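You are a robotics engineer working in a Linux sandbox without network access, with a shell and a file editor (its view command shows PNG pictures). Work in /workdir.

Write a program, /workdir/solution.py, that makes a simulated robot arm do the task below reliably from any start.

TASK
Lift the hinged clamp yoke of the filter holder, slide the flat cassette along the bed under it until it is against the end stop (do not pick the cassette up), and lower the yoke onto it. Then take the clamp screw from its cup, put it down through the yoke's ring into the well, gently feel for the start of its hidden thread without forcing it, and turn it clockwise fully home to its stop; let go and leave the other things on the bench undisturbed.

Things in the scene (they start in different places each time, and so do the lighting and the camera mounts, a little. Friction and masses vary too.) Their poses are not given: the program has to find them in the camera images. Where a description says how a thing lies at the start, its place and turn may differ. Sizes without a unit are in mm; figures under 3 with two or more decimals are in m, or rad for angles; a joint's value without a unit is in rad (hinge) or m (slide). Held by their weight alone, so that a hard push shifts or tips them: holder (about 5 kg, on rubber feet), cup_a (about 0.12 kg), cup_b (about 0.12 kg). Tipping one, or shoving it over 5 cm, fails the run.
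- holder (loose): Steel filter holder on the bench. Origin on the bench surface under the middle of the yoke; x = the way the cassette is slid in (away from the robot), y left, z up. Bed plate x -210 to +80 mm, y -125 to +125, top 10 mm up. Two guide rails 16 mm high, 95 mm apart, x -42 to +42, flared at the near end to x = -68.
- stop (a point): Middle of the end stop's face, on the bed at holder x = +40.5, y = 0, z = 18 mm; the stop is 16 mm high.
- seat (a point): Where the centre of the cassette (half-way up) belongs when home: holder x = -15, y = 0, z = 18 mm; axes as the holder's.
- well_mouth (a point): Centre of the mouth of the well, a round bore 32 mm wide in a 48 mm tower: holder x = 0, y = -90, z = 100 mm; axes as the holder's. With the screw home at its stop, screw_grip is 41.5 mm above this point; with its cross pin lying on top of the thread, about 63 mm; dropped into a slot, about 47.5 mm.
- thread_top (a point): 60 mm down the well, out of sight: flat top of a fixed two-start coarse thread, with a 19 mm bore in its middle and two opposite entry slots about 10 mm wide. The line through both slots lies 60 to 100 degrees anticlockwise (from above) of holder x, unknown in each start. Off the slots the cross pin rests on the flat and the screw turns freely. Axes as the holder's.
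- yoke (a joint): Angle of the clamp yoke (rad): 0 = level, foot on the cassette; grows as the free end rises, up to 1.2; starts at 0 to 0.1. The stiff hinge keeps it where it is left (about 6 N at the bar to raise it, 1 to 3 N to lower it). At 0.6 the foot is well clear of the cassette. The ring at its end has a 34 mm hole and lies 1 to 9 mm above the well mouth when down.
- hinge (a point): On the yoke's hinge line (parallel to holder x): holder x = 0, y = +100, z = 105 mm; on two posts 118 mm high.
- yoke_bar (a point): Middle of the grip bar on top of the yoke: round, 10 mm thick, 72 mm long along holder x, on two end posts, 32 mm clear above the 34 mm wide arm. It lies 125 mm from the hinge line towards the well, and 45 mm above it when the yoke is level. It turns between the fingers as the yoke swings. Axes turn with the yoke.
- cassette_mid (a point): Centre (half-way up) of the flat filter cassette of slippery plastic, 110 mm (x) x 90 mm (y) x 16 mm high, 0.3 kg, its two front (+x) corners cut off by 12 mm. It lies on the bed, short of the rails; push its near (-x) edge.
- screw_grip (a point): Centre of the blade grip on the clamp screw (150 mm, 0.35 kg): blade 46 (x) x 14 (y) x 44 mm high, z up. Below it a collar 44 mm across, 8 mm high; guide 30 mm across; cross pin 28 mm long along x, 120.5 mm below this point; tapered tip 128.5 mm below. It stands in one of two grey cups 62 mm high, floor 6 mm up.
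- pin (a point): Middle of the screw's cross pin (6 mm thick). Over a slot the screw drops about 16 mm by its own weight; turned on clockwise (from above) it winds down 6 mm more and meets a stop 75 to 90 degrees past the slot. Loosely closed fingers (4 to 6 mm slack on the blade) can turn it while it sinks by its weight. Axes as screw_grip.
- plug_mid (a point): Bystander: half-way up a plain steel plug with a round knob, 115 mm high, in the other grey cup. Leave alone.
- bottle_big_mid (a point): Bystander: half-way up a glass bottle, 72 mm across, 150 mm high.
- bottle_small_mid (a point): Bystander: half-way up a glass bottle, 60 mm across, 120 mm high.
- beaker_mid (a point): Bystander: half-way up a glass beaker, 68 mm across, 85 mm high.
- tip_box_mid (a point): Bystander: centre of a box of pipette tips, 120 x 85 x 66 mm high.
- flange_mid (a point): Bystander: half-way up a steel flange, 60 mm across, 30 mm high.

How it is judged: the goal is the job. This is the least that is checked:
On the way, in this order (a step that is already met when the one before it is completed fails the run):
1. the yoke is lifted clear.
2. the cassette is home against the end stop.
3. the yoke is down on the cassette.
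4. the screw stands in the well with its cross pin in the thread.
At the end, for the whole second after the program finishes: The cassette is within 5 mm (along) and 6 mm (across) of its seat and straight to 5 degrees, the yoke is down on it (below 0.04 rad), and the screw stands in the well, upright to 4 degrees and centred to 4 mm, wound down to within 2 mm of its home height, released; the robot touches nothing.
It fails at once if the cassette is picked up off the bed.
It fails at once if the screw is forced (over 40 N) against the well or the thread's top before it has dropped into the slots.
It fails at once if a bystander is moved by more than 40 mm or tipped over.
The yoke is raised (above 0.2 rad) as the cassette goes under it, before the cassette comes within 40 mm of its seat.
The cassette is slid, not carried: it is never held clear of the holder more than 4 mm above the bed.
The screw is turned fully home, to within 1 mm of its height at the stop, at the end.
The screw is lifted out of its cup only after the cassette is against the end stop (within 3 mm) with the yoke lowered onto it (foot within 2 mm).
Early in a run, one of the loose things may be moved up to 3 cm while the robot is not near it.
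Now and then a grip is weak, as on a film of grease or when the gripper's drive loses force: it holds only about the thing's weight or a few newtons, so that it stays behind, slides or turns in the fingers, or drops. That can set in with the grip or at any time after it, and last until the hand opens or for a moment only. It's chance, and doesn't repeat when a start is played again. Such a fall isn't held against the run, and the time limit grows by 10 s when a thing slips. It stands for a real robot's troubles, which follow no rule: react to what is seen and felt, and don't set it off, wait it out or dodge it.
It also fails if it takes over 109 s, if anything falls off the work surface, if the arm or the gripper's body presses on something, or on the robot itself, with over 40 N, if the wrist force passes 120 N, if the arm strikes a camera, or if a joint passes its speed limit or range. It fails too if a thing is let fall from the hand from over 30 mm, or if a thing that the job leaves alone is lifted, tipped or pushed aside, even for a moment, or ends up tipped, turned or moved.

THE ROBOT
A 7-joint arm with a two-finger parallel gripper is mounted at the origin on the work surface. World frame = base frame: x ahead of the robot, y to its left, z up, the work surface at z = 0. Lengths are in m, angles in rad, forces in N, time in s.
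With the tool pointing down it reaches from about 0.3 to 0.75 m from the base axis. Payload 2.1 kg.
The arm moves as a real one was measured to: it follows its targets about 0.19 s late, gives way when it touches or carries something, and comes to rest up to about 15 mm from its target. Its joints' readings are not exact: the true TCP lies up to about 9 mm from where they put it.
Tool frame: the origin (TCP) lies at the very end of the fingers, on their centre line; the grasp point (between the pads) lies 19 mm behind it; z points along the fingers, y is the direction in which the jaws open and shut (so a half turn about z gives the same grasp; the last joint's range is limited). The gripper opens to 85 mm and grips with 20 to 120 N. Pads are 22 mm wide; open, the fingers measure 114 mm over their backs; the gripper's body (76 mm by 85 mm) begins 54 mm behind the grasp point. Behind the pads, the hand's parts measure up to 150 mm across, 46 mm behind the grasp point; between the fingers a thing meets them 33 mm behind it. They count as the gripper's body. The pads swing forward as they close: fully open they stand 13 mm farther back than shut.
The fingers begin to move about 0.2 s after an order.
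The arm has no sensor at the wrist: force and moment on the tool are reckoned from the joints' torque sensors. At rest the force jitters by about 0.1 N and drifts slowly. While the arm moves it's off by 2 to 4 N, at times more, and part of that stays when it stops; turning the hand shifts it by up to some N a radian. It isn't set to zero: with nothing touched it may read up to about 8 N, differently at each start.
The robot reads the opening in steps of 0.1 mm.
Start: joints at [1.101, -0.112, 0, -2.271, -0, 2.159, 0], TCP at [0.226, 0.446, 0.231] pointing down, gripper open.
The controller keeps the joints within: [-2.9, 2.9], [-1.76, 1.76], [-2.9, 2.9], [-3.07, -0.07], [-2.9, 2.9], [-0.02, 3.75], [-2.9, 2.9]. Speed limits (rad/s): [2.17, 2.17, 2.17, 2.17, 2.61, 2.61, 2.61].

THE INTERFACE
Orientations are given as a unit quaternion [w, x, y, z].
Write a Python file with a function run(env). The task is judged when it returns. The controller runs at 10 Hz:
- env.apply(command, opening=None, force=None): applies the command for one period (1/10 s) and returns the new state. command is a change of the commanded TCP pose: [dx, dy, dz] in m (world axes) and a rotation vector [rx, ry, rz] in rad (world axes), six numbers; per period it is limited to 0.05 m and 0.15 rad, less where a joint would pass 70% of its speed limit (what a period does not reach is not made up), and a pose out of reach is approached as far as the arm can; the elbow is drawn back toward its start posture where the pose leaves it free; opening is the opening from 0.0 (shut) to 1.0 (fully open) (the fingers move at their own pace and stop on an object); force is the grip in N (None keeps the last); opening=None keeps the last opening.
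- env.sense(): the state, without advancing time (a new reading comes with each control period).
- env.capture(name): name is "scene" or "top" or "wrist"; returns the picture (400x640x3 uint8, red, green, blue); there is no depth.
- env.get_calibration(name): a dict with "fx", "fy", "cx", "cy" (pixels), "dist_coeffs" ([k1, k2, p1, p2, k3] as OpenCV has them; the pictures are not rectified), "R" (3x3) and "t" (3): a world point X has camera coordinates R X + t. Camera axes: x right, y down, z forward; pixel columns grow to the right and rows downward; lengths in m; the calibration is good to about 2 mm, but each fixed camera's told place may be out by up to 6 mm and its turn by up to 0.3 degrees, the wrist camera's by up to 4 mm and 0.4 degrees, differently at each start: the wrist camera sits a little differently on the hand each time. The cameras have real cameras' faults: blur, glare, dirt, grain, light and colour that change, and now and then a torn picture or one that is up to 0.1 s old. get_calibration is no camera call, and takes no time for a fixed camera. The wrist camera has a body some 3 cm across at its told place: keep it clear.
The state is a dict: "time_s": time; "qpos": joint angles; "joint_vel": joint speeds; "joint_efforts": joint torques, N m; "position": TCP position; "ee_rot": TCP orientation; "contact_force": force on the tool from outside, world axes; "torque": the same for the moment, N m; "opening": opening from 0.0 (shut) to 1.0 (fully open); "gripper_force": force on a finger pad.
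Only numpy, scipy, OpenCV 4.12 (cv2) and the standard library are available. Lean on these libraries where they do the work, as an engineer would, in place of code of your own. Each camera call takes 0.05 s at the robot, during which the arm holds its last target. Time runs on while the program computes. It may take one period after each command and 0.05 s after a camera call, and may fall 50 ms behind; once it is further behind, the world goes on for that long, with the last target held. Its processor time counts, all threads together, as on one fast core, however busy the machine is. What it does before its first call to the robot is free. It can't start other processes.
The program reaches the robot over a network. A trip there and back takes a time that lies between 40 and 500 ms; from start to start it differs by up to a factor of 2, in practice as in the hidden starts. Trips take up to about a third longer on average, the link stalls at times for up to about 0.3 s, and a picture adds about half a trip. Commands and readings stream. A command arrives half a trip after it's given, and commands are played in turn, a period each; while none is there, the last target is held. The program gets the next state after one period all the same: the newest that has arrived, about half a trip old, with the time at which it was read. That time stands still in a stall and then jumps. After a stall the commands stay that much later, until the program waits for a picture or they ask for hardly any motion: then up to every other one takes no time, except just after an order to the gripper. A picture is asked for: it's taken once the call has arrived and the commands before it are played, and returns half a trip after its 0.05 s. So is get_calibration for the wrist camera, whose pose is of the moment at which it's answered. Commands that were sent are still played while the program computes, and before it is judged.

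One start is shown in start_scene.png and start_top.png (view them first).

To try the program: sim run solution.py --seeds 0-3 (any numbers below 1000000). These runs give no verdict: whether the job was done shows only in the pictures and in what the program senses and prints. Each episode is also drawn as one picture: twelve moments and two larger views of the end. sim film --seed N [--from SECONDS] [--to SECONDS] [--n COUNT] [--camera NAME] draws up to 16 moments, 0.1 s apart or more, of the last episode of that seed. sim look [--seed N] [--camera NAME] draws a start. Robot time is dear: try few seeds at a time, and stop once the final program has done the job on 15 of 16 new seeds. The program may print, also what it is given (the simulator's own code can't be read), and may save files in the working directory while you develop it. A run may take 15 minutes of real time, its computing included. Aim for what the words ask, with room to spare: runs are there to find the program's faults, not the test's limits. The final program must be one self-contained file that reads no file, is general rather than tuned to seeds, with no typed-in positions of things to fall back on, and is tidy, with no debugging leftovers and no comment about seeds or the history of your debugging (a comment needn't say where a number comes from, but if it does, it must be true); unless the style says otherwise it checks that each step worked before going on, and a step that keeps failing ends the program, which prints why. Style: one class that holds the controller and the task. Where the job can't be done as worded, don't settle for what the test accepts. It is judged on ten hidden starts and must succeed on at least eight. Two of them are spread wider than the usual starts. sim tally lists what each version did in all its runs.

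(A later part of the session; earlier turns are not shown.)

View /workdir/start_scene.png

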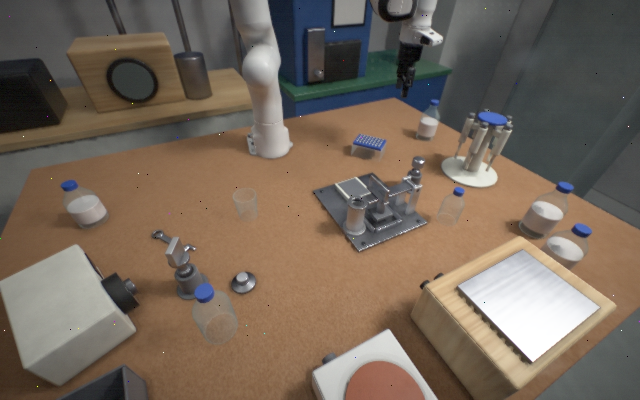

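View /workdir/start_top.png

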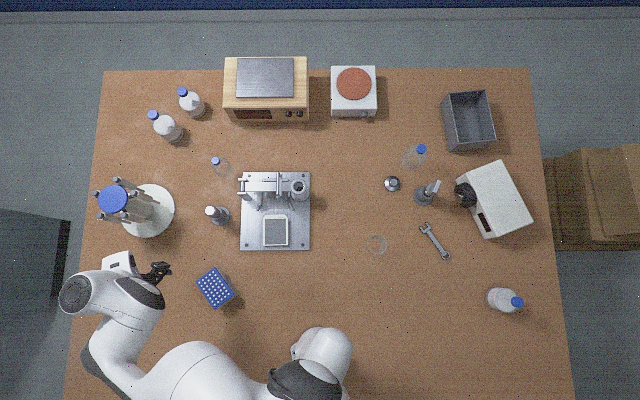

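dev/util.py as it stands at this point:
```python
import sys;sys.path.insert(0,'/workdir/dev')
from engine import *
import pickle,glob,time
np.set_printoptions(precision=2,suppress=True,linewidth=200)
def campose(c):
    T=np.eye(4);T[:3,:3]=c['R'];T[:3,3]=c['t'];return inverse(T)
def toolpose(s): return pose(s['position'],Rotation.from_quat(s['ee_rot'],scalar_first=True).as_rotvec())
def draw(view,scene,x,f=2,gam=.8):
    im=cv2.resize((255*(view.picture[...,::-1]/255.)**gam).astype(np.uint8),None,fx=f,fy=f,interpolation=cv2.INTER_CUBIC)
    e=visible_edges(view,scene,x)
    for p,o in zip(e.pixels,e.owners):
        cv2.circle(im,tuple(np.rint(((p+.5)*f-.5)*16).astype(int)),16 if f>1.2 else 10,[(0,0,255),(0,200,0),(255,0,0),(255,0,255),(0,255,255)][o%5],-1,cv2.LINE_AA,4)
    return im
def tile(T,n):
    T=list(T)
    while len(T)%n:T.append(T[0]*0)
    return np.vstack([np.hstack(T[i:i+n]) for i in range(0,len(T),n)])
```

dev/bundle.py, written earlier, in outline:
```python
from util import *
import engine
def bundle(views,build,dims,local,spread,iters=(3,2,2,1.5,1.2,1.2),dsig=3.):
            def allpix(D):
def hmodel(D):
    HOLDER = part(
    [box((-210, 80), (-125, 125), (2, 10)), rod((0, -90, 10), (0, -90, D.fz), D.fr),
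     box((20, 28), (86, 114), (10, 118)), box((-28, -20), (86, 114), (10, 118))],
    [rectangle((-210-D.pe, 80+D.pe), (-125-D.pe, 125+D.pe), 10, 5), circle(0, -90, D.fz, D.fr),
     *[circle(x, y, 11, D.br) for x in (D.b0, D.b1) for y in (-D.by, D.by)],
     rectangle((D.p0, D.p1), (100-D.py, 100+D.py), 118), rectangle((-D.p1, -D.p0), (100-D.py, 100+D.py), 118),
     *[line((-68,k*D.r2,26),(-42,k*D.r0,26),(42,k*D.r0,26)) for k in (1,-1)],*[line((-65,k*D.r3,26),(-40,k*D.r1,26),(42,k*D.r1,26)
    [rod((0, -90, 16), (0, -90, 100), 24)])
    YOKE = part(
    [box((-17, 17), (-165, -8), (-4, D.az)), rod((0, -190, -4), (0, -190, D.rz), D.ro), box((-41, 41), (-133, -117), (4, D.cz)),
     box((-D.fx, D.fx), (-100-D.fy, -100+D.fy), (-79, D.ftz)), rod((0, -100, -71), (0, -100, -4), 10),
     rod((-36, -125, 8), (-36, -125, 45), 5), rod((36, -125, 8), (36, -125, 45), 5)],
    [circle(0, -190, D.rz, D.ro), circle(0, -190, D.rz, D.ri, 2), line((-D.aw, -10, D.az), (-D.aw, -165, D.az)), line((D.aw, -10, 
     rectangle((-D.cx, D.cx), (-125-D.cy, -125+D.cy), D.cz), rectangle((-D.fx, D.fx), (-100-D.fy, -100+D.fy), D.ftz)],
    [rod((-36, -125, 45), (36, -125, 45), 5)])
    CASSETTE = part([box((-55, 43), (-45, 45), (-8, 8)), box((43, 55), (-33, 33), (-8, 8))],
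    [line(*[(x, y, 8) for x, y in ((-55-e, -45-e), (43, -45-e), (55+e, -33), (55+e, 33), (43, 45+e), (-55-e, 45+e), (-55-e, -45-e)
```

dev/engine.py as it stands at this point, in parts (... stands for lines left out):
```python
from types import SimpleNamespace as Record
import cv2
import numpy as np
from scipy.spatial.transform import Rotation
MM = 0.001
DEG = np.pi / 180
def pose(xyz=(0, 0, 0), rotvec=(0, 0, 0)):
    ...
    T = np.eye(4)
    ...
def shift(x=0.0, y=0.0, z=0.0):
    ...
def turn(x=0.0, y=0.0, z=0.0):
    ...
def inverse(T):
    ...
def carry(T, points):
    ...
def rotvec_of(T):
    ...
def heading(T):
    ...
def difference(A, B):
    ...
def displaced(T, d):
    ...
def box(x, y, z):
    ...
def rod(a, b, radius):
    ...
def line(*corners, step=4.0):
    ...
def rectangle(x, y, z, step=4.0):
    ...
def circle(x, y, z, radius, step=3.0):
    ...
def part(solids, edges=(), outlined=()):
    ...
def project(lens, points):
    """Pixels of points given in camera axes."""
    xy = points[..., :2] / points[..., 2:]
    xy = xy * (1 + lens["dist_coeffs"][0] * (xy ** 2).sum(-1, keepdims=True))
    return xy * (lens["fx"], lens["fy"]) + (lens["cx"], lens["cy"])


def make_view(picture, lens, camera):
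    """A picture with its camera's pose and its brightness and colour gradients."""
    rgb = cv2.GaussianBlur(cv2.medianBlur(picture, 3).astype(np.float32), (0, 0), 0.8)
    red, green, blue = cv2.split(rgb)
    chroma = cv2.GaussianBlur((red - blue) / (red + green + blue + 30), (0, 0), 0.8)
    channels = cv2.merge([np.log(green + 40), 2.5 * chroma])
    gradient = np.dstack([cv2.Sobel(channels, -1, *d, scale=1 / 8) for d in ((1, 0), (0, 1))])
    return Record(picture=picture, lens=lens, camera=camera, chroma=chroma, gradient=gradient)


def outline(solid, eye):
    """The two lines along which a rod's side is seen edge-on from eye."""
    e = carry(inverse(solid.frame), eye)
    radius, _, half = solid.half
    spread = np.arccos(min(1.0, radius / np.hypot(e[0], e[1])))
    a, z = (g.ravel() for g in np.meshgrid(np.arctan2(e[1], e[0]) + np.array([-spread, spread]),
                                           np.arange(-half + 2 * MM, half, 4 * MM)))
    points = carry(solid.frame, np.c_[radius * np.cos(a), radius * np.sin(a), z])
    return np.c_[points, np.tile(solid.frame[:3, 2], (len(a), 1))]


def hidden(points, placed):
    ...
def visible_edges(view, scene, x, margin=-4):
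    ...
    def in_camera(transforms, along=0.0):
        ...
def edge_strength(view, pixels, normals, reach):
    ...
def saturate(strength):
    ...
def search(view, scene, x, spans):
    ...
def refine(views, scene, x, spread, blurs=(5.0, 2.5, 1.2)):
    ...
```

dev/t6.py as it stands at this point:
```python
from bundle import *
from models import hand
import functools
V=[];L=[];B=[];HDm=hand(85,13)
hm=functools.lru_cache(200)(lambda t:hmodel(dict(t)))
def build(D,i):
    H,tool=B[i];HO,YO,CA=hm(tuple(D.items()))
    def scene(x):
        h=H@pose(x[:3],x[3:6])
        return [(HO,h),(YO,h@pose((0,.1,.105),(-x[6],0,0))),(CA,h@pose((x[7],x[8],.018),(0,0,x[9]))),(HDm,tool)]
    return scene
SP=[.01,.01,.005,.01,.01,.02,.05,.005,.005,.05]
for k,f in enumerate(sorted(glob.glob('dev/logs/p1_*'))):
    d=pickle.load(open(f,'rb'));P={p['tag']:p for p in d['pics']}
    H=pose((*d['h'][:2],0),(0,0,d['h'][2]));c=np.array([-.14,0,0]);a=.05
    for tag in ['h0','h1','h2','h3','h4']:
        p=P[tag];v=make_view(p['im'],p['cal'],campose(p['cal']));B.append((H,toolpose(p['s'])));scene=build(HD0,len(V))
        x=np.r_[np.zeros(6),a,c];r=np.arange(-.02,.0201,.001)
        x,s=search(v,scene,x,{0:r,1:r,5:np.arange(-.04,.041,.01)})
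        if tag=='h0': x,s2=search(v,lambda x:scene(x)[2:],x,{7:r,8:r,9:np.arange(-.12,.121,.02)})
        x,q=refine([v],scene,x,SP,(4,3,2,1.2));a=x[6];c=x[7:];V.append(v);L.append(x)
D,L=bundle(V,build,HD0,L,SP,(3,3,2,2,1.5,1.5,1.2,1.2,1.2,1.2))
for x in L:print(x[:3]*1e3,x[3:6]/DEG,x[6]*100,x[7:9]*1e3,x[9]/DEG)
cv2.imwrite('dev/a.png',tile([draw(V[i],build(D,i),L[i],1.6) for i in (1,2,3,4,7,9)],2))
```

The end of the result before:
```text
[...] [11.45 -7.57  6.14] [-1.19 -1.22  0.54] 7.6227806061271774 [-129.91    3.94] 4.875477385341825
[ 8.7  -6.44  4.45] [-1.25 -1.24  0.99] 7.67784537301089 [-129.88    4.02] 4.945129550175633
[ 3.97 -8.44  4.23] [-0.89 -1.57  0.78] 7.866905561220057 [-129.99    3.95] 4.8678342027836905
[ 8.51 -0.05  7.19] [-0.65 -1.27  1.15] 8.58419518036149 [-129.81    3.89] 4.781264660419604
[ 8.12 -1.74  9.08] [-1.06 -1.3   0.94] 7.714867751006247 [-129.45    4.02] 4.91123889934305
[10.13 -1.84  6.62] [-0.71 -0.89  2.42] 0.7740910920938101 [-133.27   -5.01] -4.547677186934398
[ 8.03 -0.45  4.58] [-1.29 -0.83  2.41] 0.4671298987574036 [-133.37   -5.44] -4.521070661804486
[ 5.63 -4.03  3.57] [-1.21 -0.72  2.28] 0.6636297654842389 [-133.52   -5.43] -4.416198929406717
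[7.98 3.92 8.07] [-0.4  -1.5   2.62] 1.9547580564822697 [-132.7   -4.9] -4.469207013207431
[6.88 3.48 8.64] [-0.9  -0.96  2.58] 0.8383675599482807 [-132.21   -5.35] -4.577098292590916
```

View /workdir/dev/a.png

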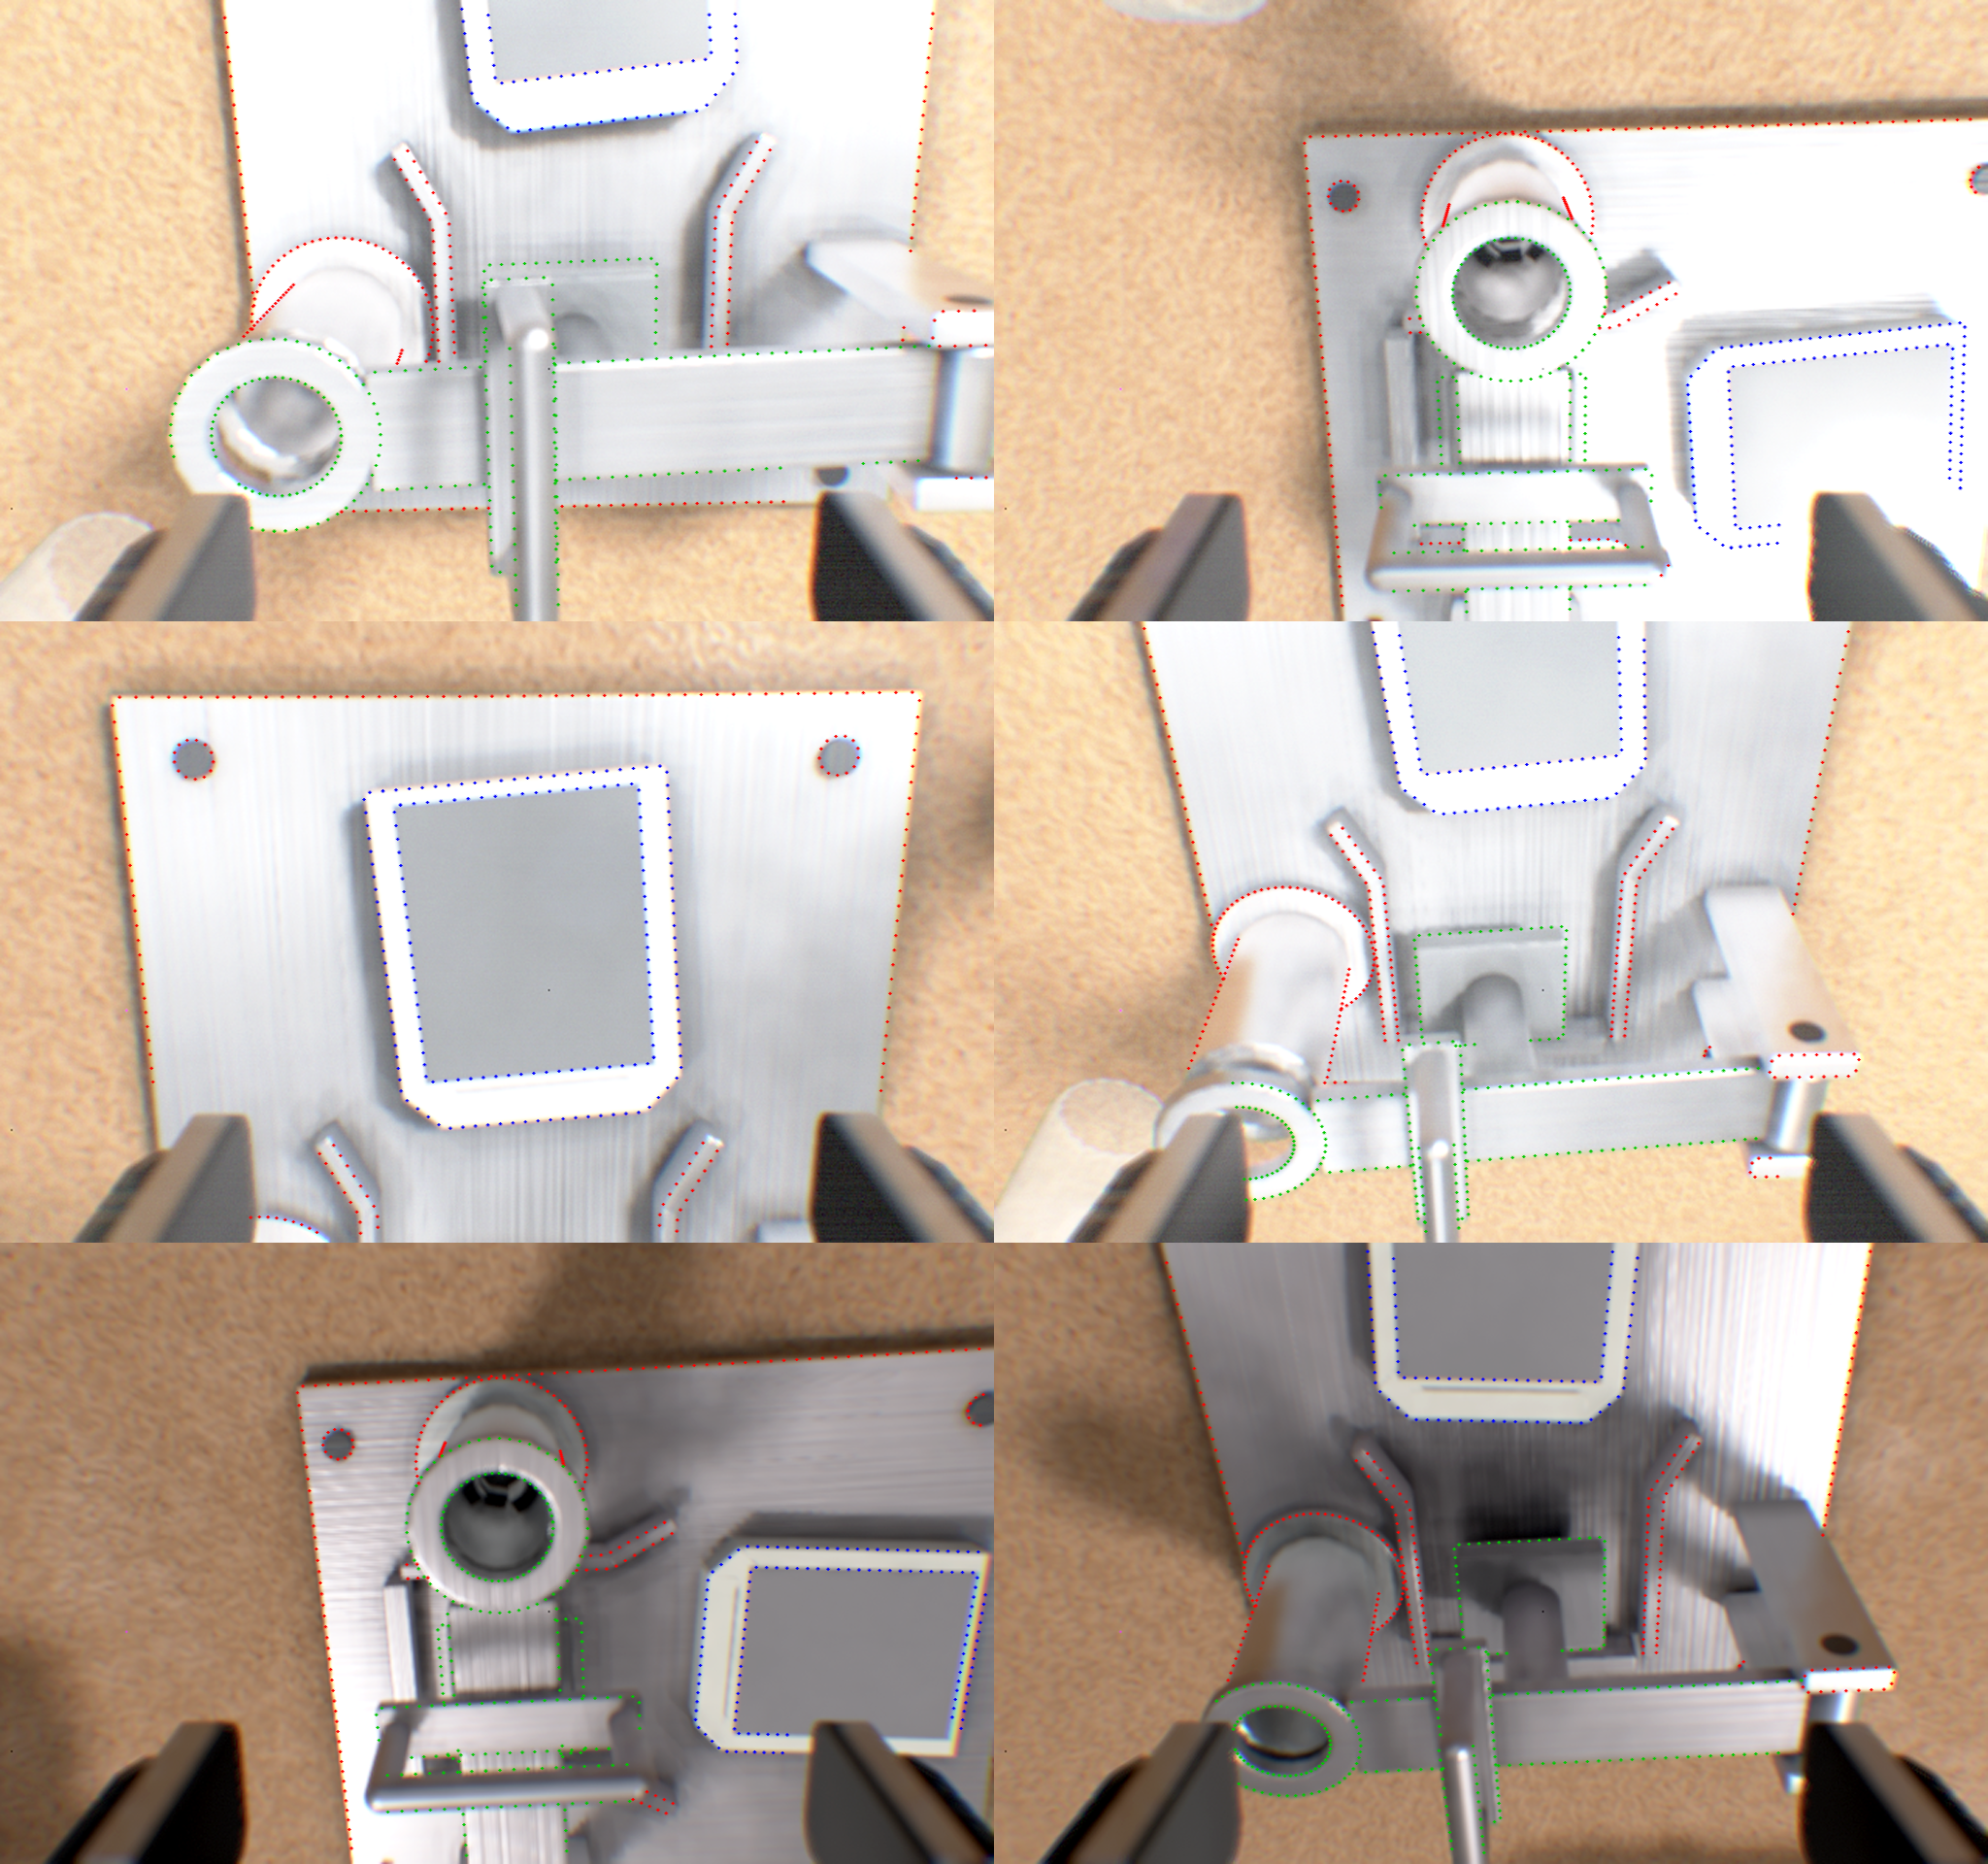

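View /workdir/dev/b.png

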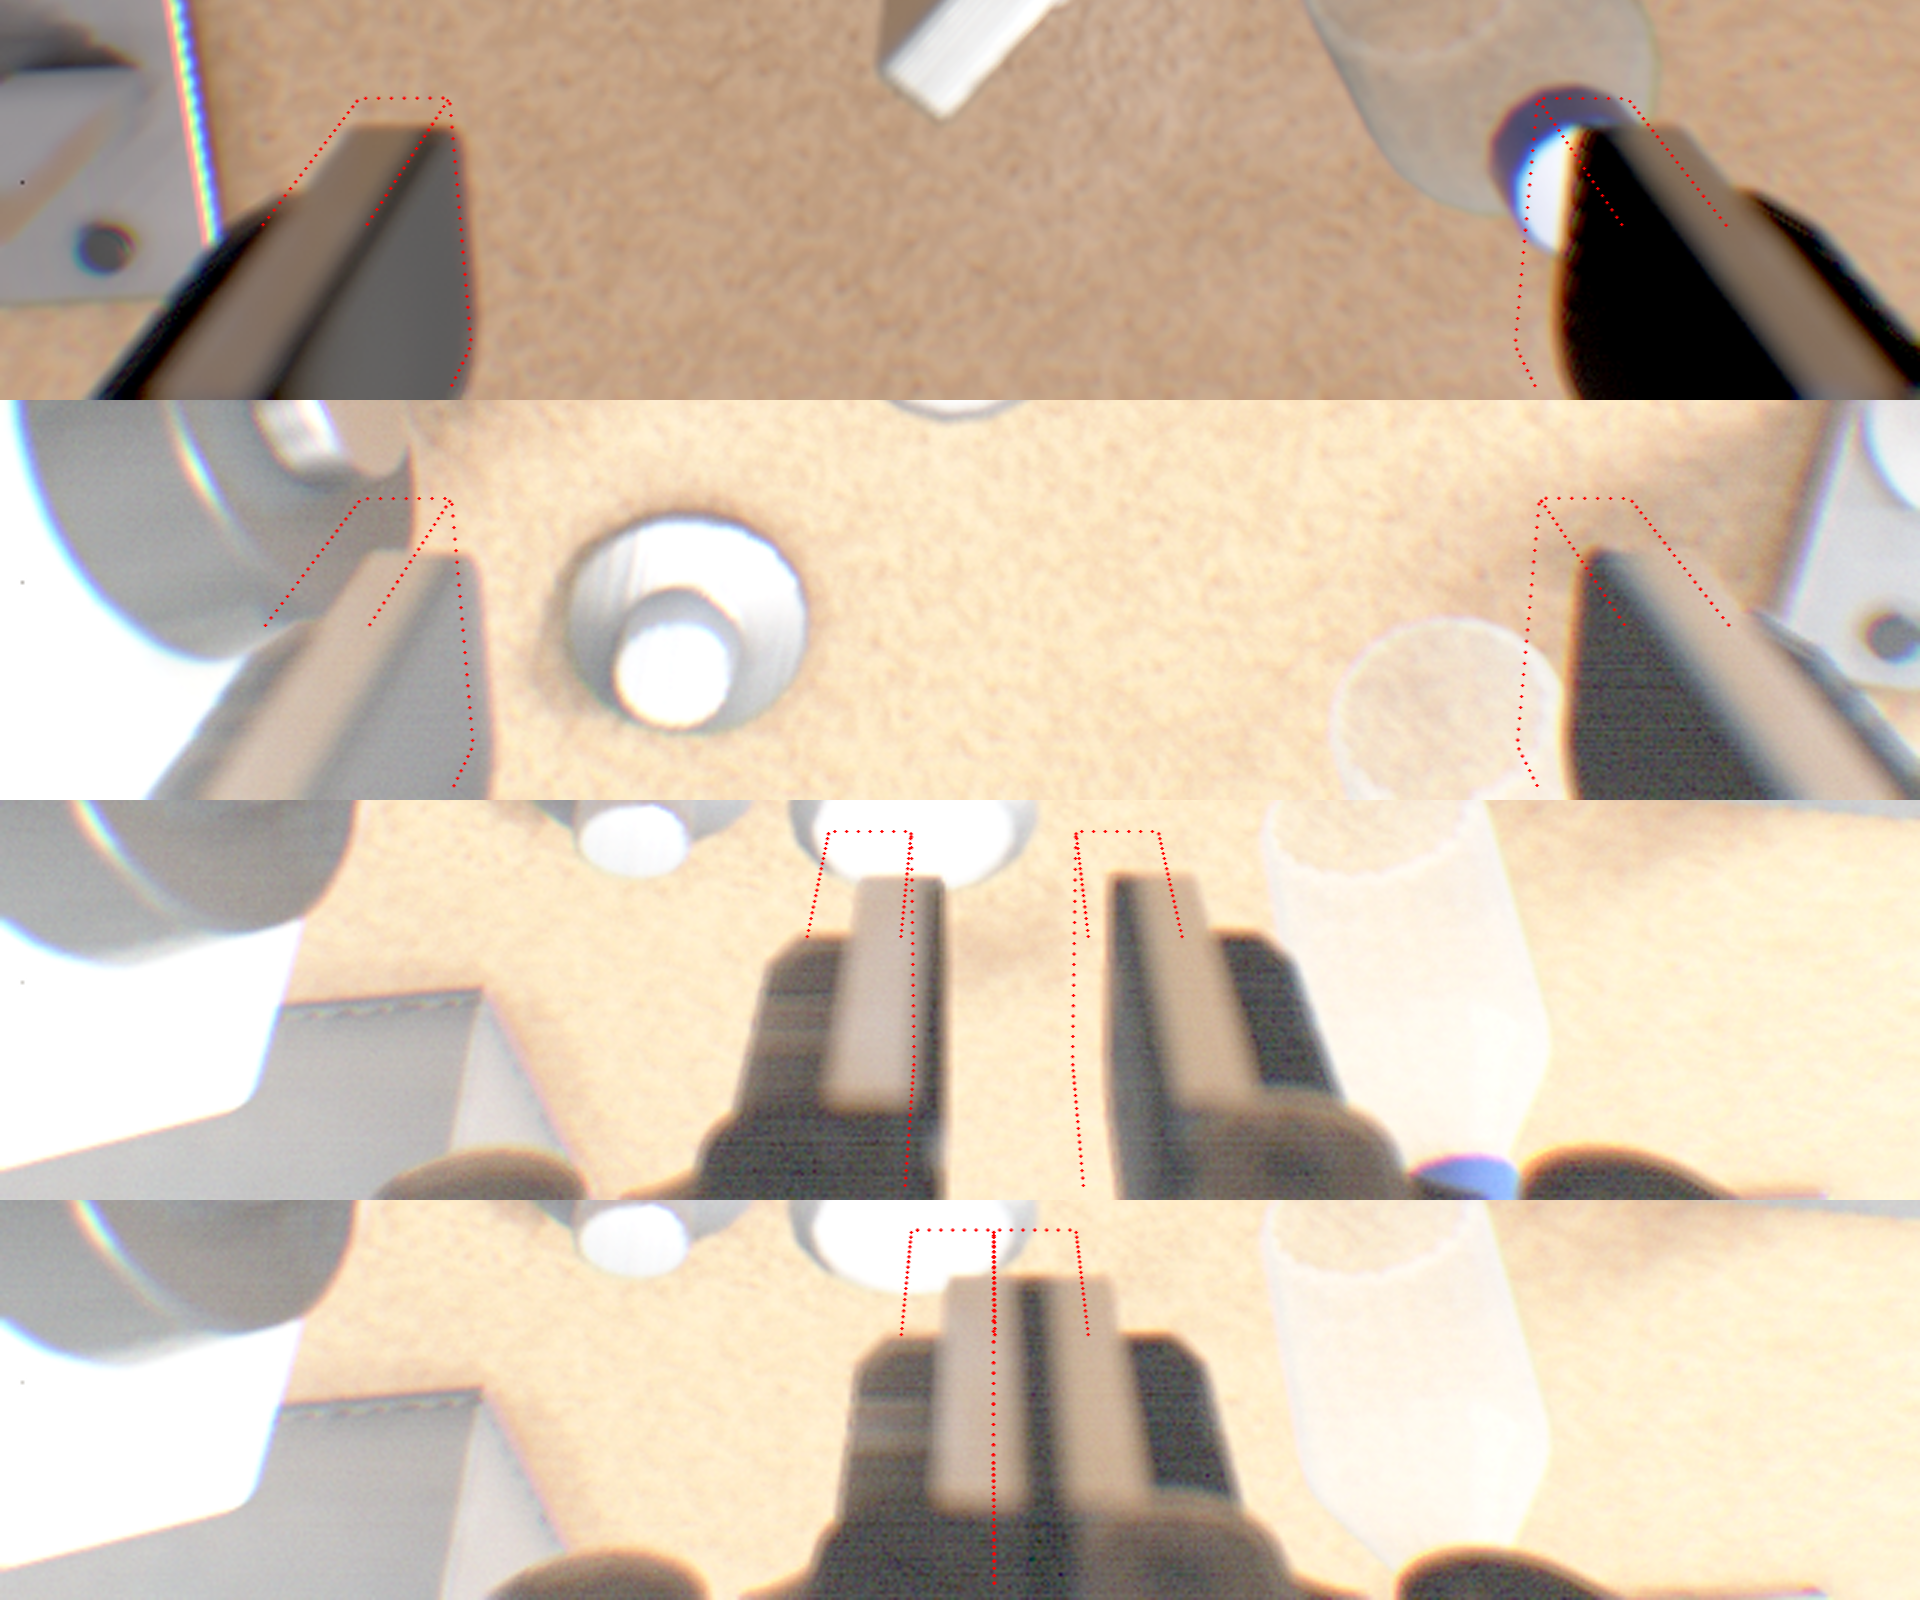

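```bash
cd /workdir; cat > dev/t8.py <<'E'
from util import *
import os
def ca(im):
    f=cv2.GaussianBlur(im.astype(np.float32),(0,0),1.2);out=[]
    hp=f-cv2.GaussianBlur(f,(0,0),3)
    for c in (0,2):
        S=np.arange(-.012,.0121,.001);sc=[]
        for s in S:
            M=cv2.getRotationMatrix2D((319.5,199.5),0,1+s);w=cv2.warpAffine(hp[...,c],M,(640,400),flags=cv2.INTER_CUBIC)[8:-8,8:-8];g=hp[8:-8,8:-8,1]
            sc.append((w*g).sum()/np.sqrt((w*w).sum()*(g*g).sum()))
        i=np.argmax(sc);a,b,c_=sc[i-1:i+2];out.append(S[i]+.001*(c_-a)/(4*b-2*a-2*c_))
    return np.array(out)*1e3
for f in sorted(glob.glob('dev/p0_*'),key=os.path.getmtime):
    d=pickle.load(open(f,'rb'));print(ca(d['wrist']),ca(d['top']),ca(d['scene']))
for f in sorted(glob.glob('dev/logs/p1_*')):
    d=pickle.load(open(f,'rb'));print([ca(p['im']) for p in d['pics'][3:8]])
E
python3 dev/t8.py
```

```text
[-7.35  7.66] [0.2  0.69] [-0.34  0.5 ]
[-7.17  8.15] [0.29 0.78] [-0.39  0.44]
[-7.39  8.03] [0.16 0.78] [-0.54  0.76]
[-7.19  7.95] [0.29 0.77] [-0.38  0.44]
[-7.27  7.89] [0.25 0.76] [-0.28  0.44]
[-7.14  7.81] [0.33 0.8 ] [-0.34  0.51]
[-7.41  7.94] [0.23 0.67] [-0.25  0.42]
[-7.33  8.08] [0.23 0.81] [-0.39  0.42]
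[-7.24  7.84] [0.29 0.75] [-0.39  0.42]
[-7.41  8.03] [0.24 0.74] [-0.31  0.49]
[-7.3  8. ] [0.22 0.73] [-0.37  0.5 ]
[-7.08  7.82] [0.16 0.65] [-0.32  0.41]
[array([-6.72,  7.32]), array([-6.56,  7.2 ]), array([-7.05,  7.58]), array([-6.57,  7.11]), array([-6.71,  7.47])]
[array([-7.04,  7.47]), array([-7.13,  7.48]), array([-7.14,  7.6 ]), array([-7.01,  7.38]), array([-7.12,  7.56])]
```

```bash
cd /workdir; python3 - <<'E'
s=open('dev/engine.py').read()
a=s.index('def make_view');b=s.index('def outline')
s=s[:a]+'''GAM=[1.0]
def make_view(picture, lens, camera, fringe=0.0074):
    """A picture with its camera's pose and its brightness and colour gradients.

    fringe is the share by which the lens draws red larger, and blue smaller, than green.
    """
    height, width = picture.shape[:2]
    rgb = cv2.GaussianBlur(cv2.medianBlur(picture, 3).astype(np.float32), (0, 0), 0.8)
    red, green, blue = (
        cv2.warpAffine(channel, cv2.getRotationMatrix2D((width / 2, height / 2), 0, scale), (width, height),
                       borderMode=cv2.BORDER_REPLICATE)
        for channel, scale in zip(cv2.split(rgb), (1 - fringe, 1, 1 + fringe)))
    chroma = cv2.GaussianBlur((red - blue) / (red + green + blue + 30), (0, 0), 0.8)
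    g=(green+40)**GAM[0]
    level = cv2.blur(g, (21, 21))*GAM[0]
    gradient = np.dstack([layer for d in ((1, 0), (0, 1)) for layer in (
        cv2.Sobel(g, -1, *d, scale=1 / 8) / level, cv2.Sobel(chroma, -1, *d, scale=2.0 / 8))])
    return Record(picture=picture, lens=lens, camera=camera, chroma=chroma, gradient=gradient)


'''+s[b:]
open('dev/engine.py','w').write(s)
s=open('dev/t6.py').read()
s=s.replace("V=[];","engine.GAM[0]=float(sys.argv[1]);V=[];").replace("D,L=bundle(V,build,HD0,","HD0.update(fr=34,p0=19.3,p1=28.5,w0=-51,w1=39,wy=37,cy=9,az=5,rz=4.5,fx=28)\nD,L=bundle(V,build,HD0,")
open('dev/t6.py','w').write(s)
E
python3 dev/t6.py 1 > dev/o1 & python3 dev/t6.py 2.2 >dev/o2; wait; cat dev/o1 dev/o2
```

```text
fz=15.5(0.5)  fr=34.1(0.1)  pe=-0.5(0.1)  br=6.2(0.1)  b0=-190.4(0.3)  b1=65.1(0.5)  by=100.4(0.2)  p0=19.1(0.3)  p1=28.7(0.3)  py=14.2(0.3)  r0=47.7(0.1)  r1=53.1(0.1)  r2=61.5(0.3)  r3=66.1(0.3)  az=4.5(0.3)  rz=4.4(0.4)  ro=27.3(0.1)  ri=17.0(0.1)  cz=8.9(0.3)  cx=41.7(0.3)  cy=8.7(0.1)  fx=25.3(0.2)  fy=30.6(0.2)  ftz=-75.9(0.6)  aw=16.9(0.1)  ce=0.2(0.1)  w0=-51.0(0.2)  w1=38.7(0.2)  wy=36.9(0.1)
[11.46 -7.46  7.17] [-1.14 -1.38  0.54] 7.753630543311106 [-129.83    3.86] 4.878205065156346
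[ 8.7  -6.39  4.87] [-1.11 -1.35  0.98] 8.15227060643326 [-129.65    3.92] 4.9382299613042715
[ 4.13 -8.32  3.82] [-0.73 -1.62  0.75] 8.642778101115042 [-129.99    3.91] 4.826489060138446
[ 8.5  -0.12  7.35] [-0.29 -1.19  1.18] 9.200613677794 [-129.92    4.13] 4.782316114588001
[ 7.89 -1.63  9.98] [-1.03 -1.47  0.96] 7.830694571091707 [-129.25    3.98] 4.898875063901735
[10.08 -1.86  7.08] [-0.79 -0.85  2.42] 0.20773232088169813 [-133.16   -5.  ] -4.6269523589332495
[ 7.9  -0.54  5.28] [-1.32 -0.82  2.34] 0.43267244153268497 [-133.07   -5.57] -4.436103670331029
[ 5.8  -3.79  2.98] [-0.96 -0.8   2.27] 1.728905389520478 [-133.32   -5.39] -4.3866922545162375
[8.04 4.16 7.82] [-0.97 -1.24  2.57] 2.5528508940491115 [-132.91   -5.41] -4.443427522629078
[6.83 3.34 9.03] [-1.05 -0.83  2.52] 0.5341252044182223 [-132.34   -5.38] -4.550763957150754
fz=15.6(0.5)  fr=34.0(0.1)  pe=-0.6(0.1)  br=6.3(0.1)  b0=-190.4(0.3)  b1=65.1(0.5)  by=100.4(0.2)  p0=19.3(0.3)  p1=28.6(0.3)  py=14.2(0.4)  r0=48.0(0.1)  r1=52.9(0.1)  r2=61.4(0.3)  r3=66.0(0.3)  az=4.6(0.3)  rz=4.4(0.4)  ro=27.3(0.1)  ri=17.2(0.1)  cz=9.0(0.3)  cx=41.7(0.3)  cy=8.5(0.1)  fx=25.3(0.2)  fy=30.6(0.2)  ftz=-75.7(0.6)  aw=16.8(0.1)  ce=0.1(0.1)  w0=-51.2(0.2)  w1=38.8(0.2)  wy=37.0(0.1)
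[11.42 -7.4   7.28] [-1.1  -1.41  0.55] 7.799167682314775 [-129.79    3.88] 4.861723397313468
[ 8.69 -6.38  4.9 ] [-1.09 -1.37  0.99] 8.190632440190763 [-129.62    3.94] 4.923084246580161
[ 4.17 -8.28  3.53] [-0.72 -1.63  0.73] 8.668905494719676 [-130.07    3.91] 4.85314199087903
[ 8.47 -0.04  7.39] [-0.23 -1.19  1.21] 9.257379385925722 [-129.86    4.16] 4.755795036255171
[ 7.82 -1.61  9.97] [-0.99 -1.46  0.97] 7.884813746241291 [-129.15    3.98] 4.912301320746172
[10.19 -1.89  7.03] [-0.78 -0.86  2.41] 0.14980441745284978 [-133.21   -4.97] -4.597618375249329
[ 7.95 -0.59  5.36] [-1.36 -0.83  2.31] 0.35079588579169957 [-133.1    -5.58] -4.386801058365351
[ 5.83 -3.61  2.76] [-0.82 -0.74  2.26] 1.9454052231652832 [-133.38   -5.46] -4.394943718505284
[8.19 4.09 7.48] [-0.97 -1.13  2.55] 3.1454067089135105 [-132.98   -5.36] -4.410183885942275
[6.88 3.3  9.02] [-0.99 -0.84  2.55] 0.5392774677449065 [-132.38   -5.23] -4.556535051606157
```

```bash
cd /workdir; sed -i 's/^GAM=\[1.0\]$//; /g=(green+40)\*\*GAM/d; s/level = cv2.blur(g, (21, 21))\*GAM\[0\]/level = cv2.blur(green, (21, 21)) + 40/; s/cv2.Sobel(g, -1/cv2.Sobel(green, -1/' dev/engine.py
cat > dev/t9.py <<'E'
from bundle import *
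import os
def fing(D,g=85,b=13):
    g+=D['g'];w=D['w'];t=D['t']
    return part([box((0,1),(0,1),(-200,-199))],[e for k in(1,-1) for e in (line((w,k*g/2,-b),(-11,k*g/2,-b),(-11,k*(g/2+t),-b),step=.5),line((-11,k*(g/2+t),-b),(-11,k*(g/2+t),-b-8),step=1))])
D0=dict(g=0,w=11,t=7)
V=[];L=[];B=[]
def build(D,i):
    F=fing(D,*B[i][1]);return lambda x:[(F,B[i][0]@pose(x[:3],x[3:]))]
pics=[]
for f in sorted(glob.glob('dev/p0_*'),key=os.path.getmtime):
    d=pickle.load(open(f,'rb'));pics.append((d['wrist'],d['wrist_cal'],d['s'],(85,13)))
for f in sorted(glob.glob('dev/logs/p1_*')):
    d=pickle.load(open(f,'rb'))
    for p in d['pics']:
        if p['tag'] in('start','s0','s3','c14') and p['cam']=='wrist':pics.append((p['im'],p['cal'],p['s'],(14.1,.3) if p['tag']=='c14' else (85,13)))
SP=[.004,.004,.004,.004,.004,.004]
for im,c,s,g in pics:
    v=make_view(im,c,campose(c));B.append((toolpose(s),g));sc=build(D0,len(V));r=np.arange(-.007,.0071,.0005)
    x,s=search(v,sc,np.zeros(6),{0:r,1:r,2:r[::2]})
    x,q=refine([v],sc,x,SP,(3,2,1.2));V.append(v);L.append(x);print(x[:3]*1e3,x[3:]/DEG,q,s)
print(np.mean(L[:12],0)*1e3,np.std(L[:12],0)*1e3)
cv2.imwrite('dev/a.png',tile([draw(V[i],build(D0,i),L[i],1.5)[400:] for i in range(len(V))],2))
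E
python3 dev/t9.py
```

View /workdir/dev/a.png

```text
[ 3.14 -2.8  -2.83] [-0.05  0.01 -0.1 ] [0.75] 0.4868217
[ 4.12 -2.13 -0.92] [0.05 0.   0.11] [0.66] 0.5003706
[ 2.52  1.09 -2.44] [-0.06  0.01 -0.1 ] [0.75] 0.5283217
[ 0.72 -1.58 -3.16] [-0.03  0.   -0.03] [0.69] 0.5337747
[ 0.16 -1.59  1.42] [-0.04  0.01 -0.08] [0.73] 0.62631583
[ 0.99 -0.43 -2.68] [-0.04  0.01 -0.08] [0.71] 0.5829031
[ 1.21 -2.71 -4.41] [-0.06  0.   -0.1 ] [0.72] 0.5281771
[-1.97 -2.63 -0.14] [0.06 0.01 0.14] [0.74] 0.5768449
[ 2.06 -0.2  -2.55] [0.06 0.02 0.13] [0.71] 0.5451163
[ 4.13 -2.79 -0.54] [0.06 0.01 0.12] [0.76] 0.49412283
[3.26 1.01 0.02] [-0.06  0.01 -0.12] [0.75] 0.5630835
[ 1.08 -3.18 -2.66] [-0.    0.01  0.  ] [0.73] 0.56138104
[ 3.13 -2.72 -2.81] [-0.05  0.01 -0.1 ] [0.75] 0.48763245
[ 3.13 -2.65 -2.69] [-0.02  0.01 -0.05] [0.7] 0.48743033
[ 3.22 -2.68 -2.44] [-0.05  0.01 -0.09] [0.75] 0.4865688
[ 4.33 -2.87  0.68] [-0.03 -0.   -0.1 ] [0.85] 0.47498703
[ 0.73 -1.58 -3.16] [-0.02  0.   -0.03] [0.69] 0.5337008
[ 0.2  -1.87 -3.62] [-0.13  0.   -0.19] [0.72] 0.55414027
[ 0.87 -1.61 -2.92] [ 0.02 -0.01  0.01] [0.77] 0.5592901
[ 0.34 -1.72 -3.18] [ 0.03 -0.   -0.03] [0.79] 0.5337514
[ 1.79 -1.49 -1.74 -0.17  0.14 -0.16] [1.71 1.45 1.61 0.88 0.07 1.76]
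```

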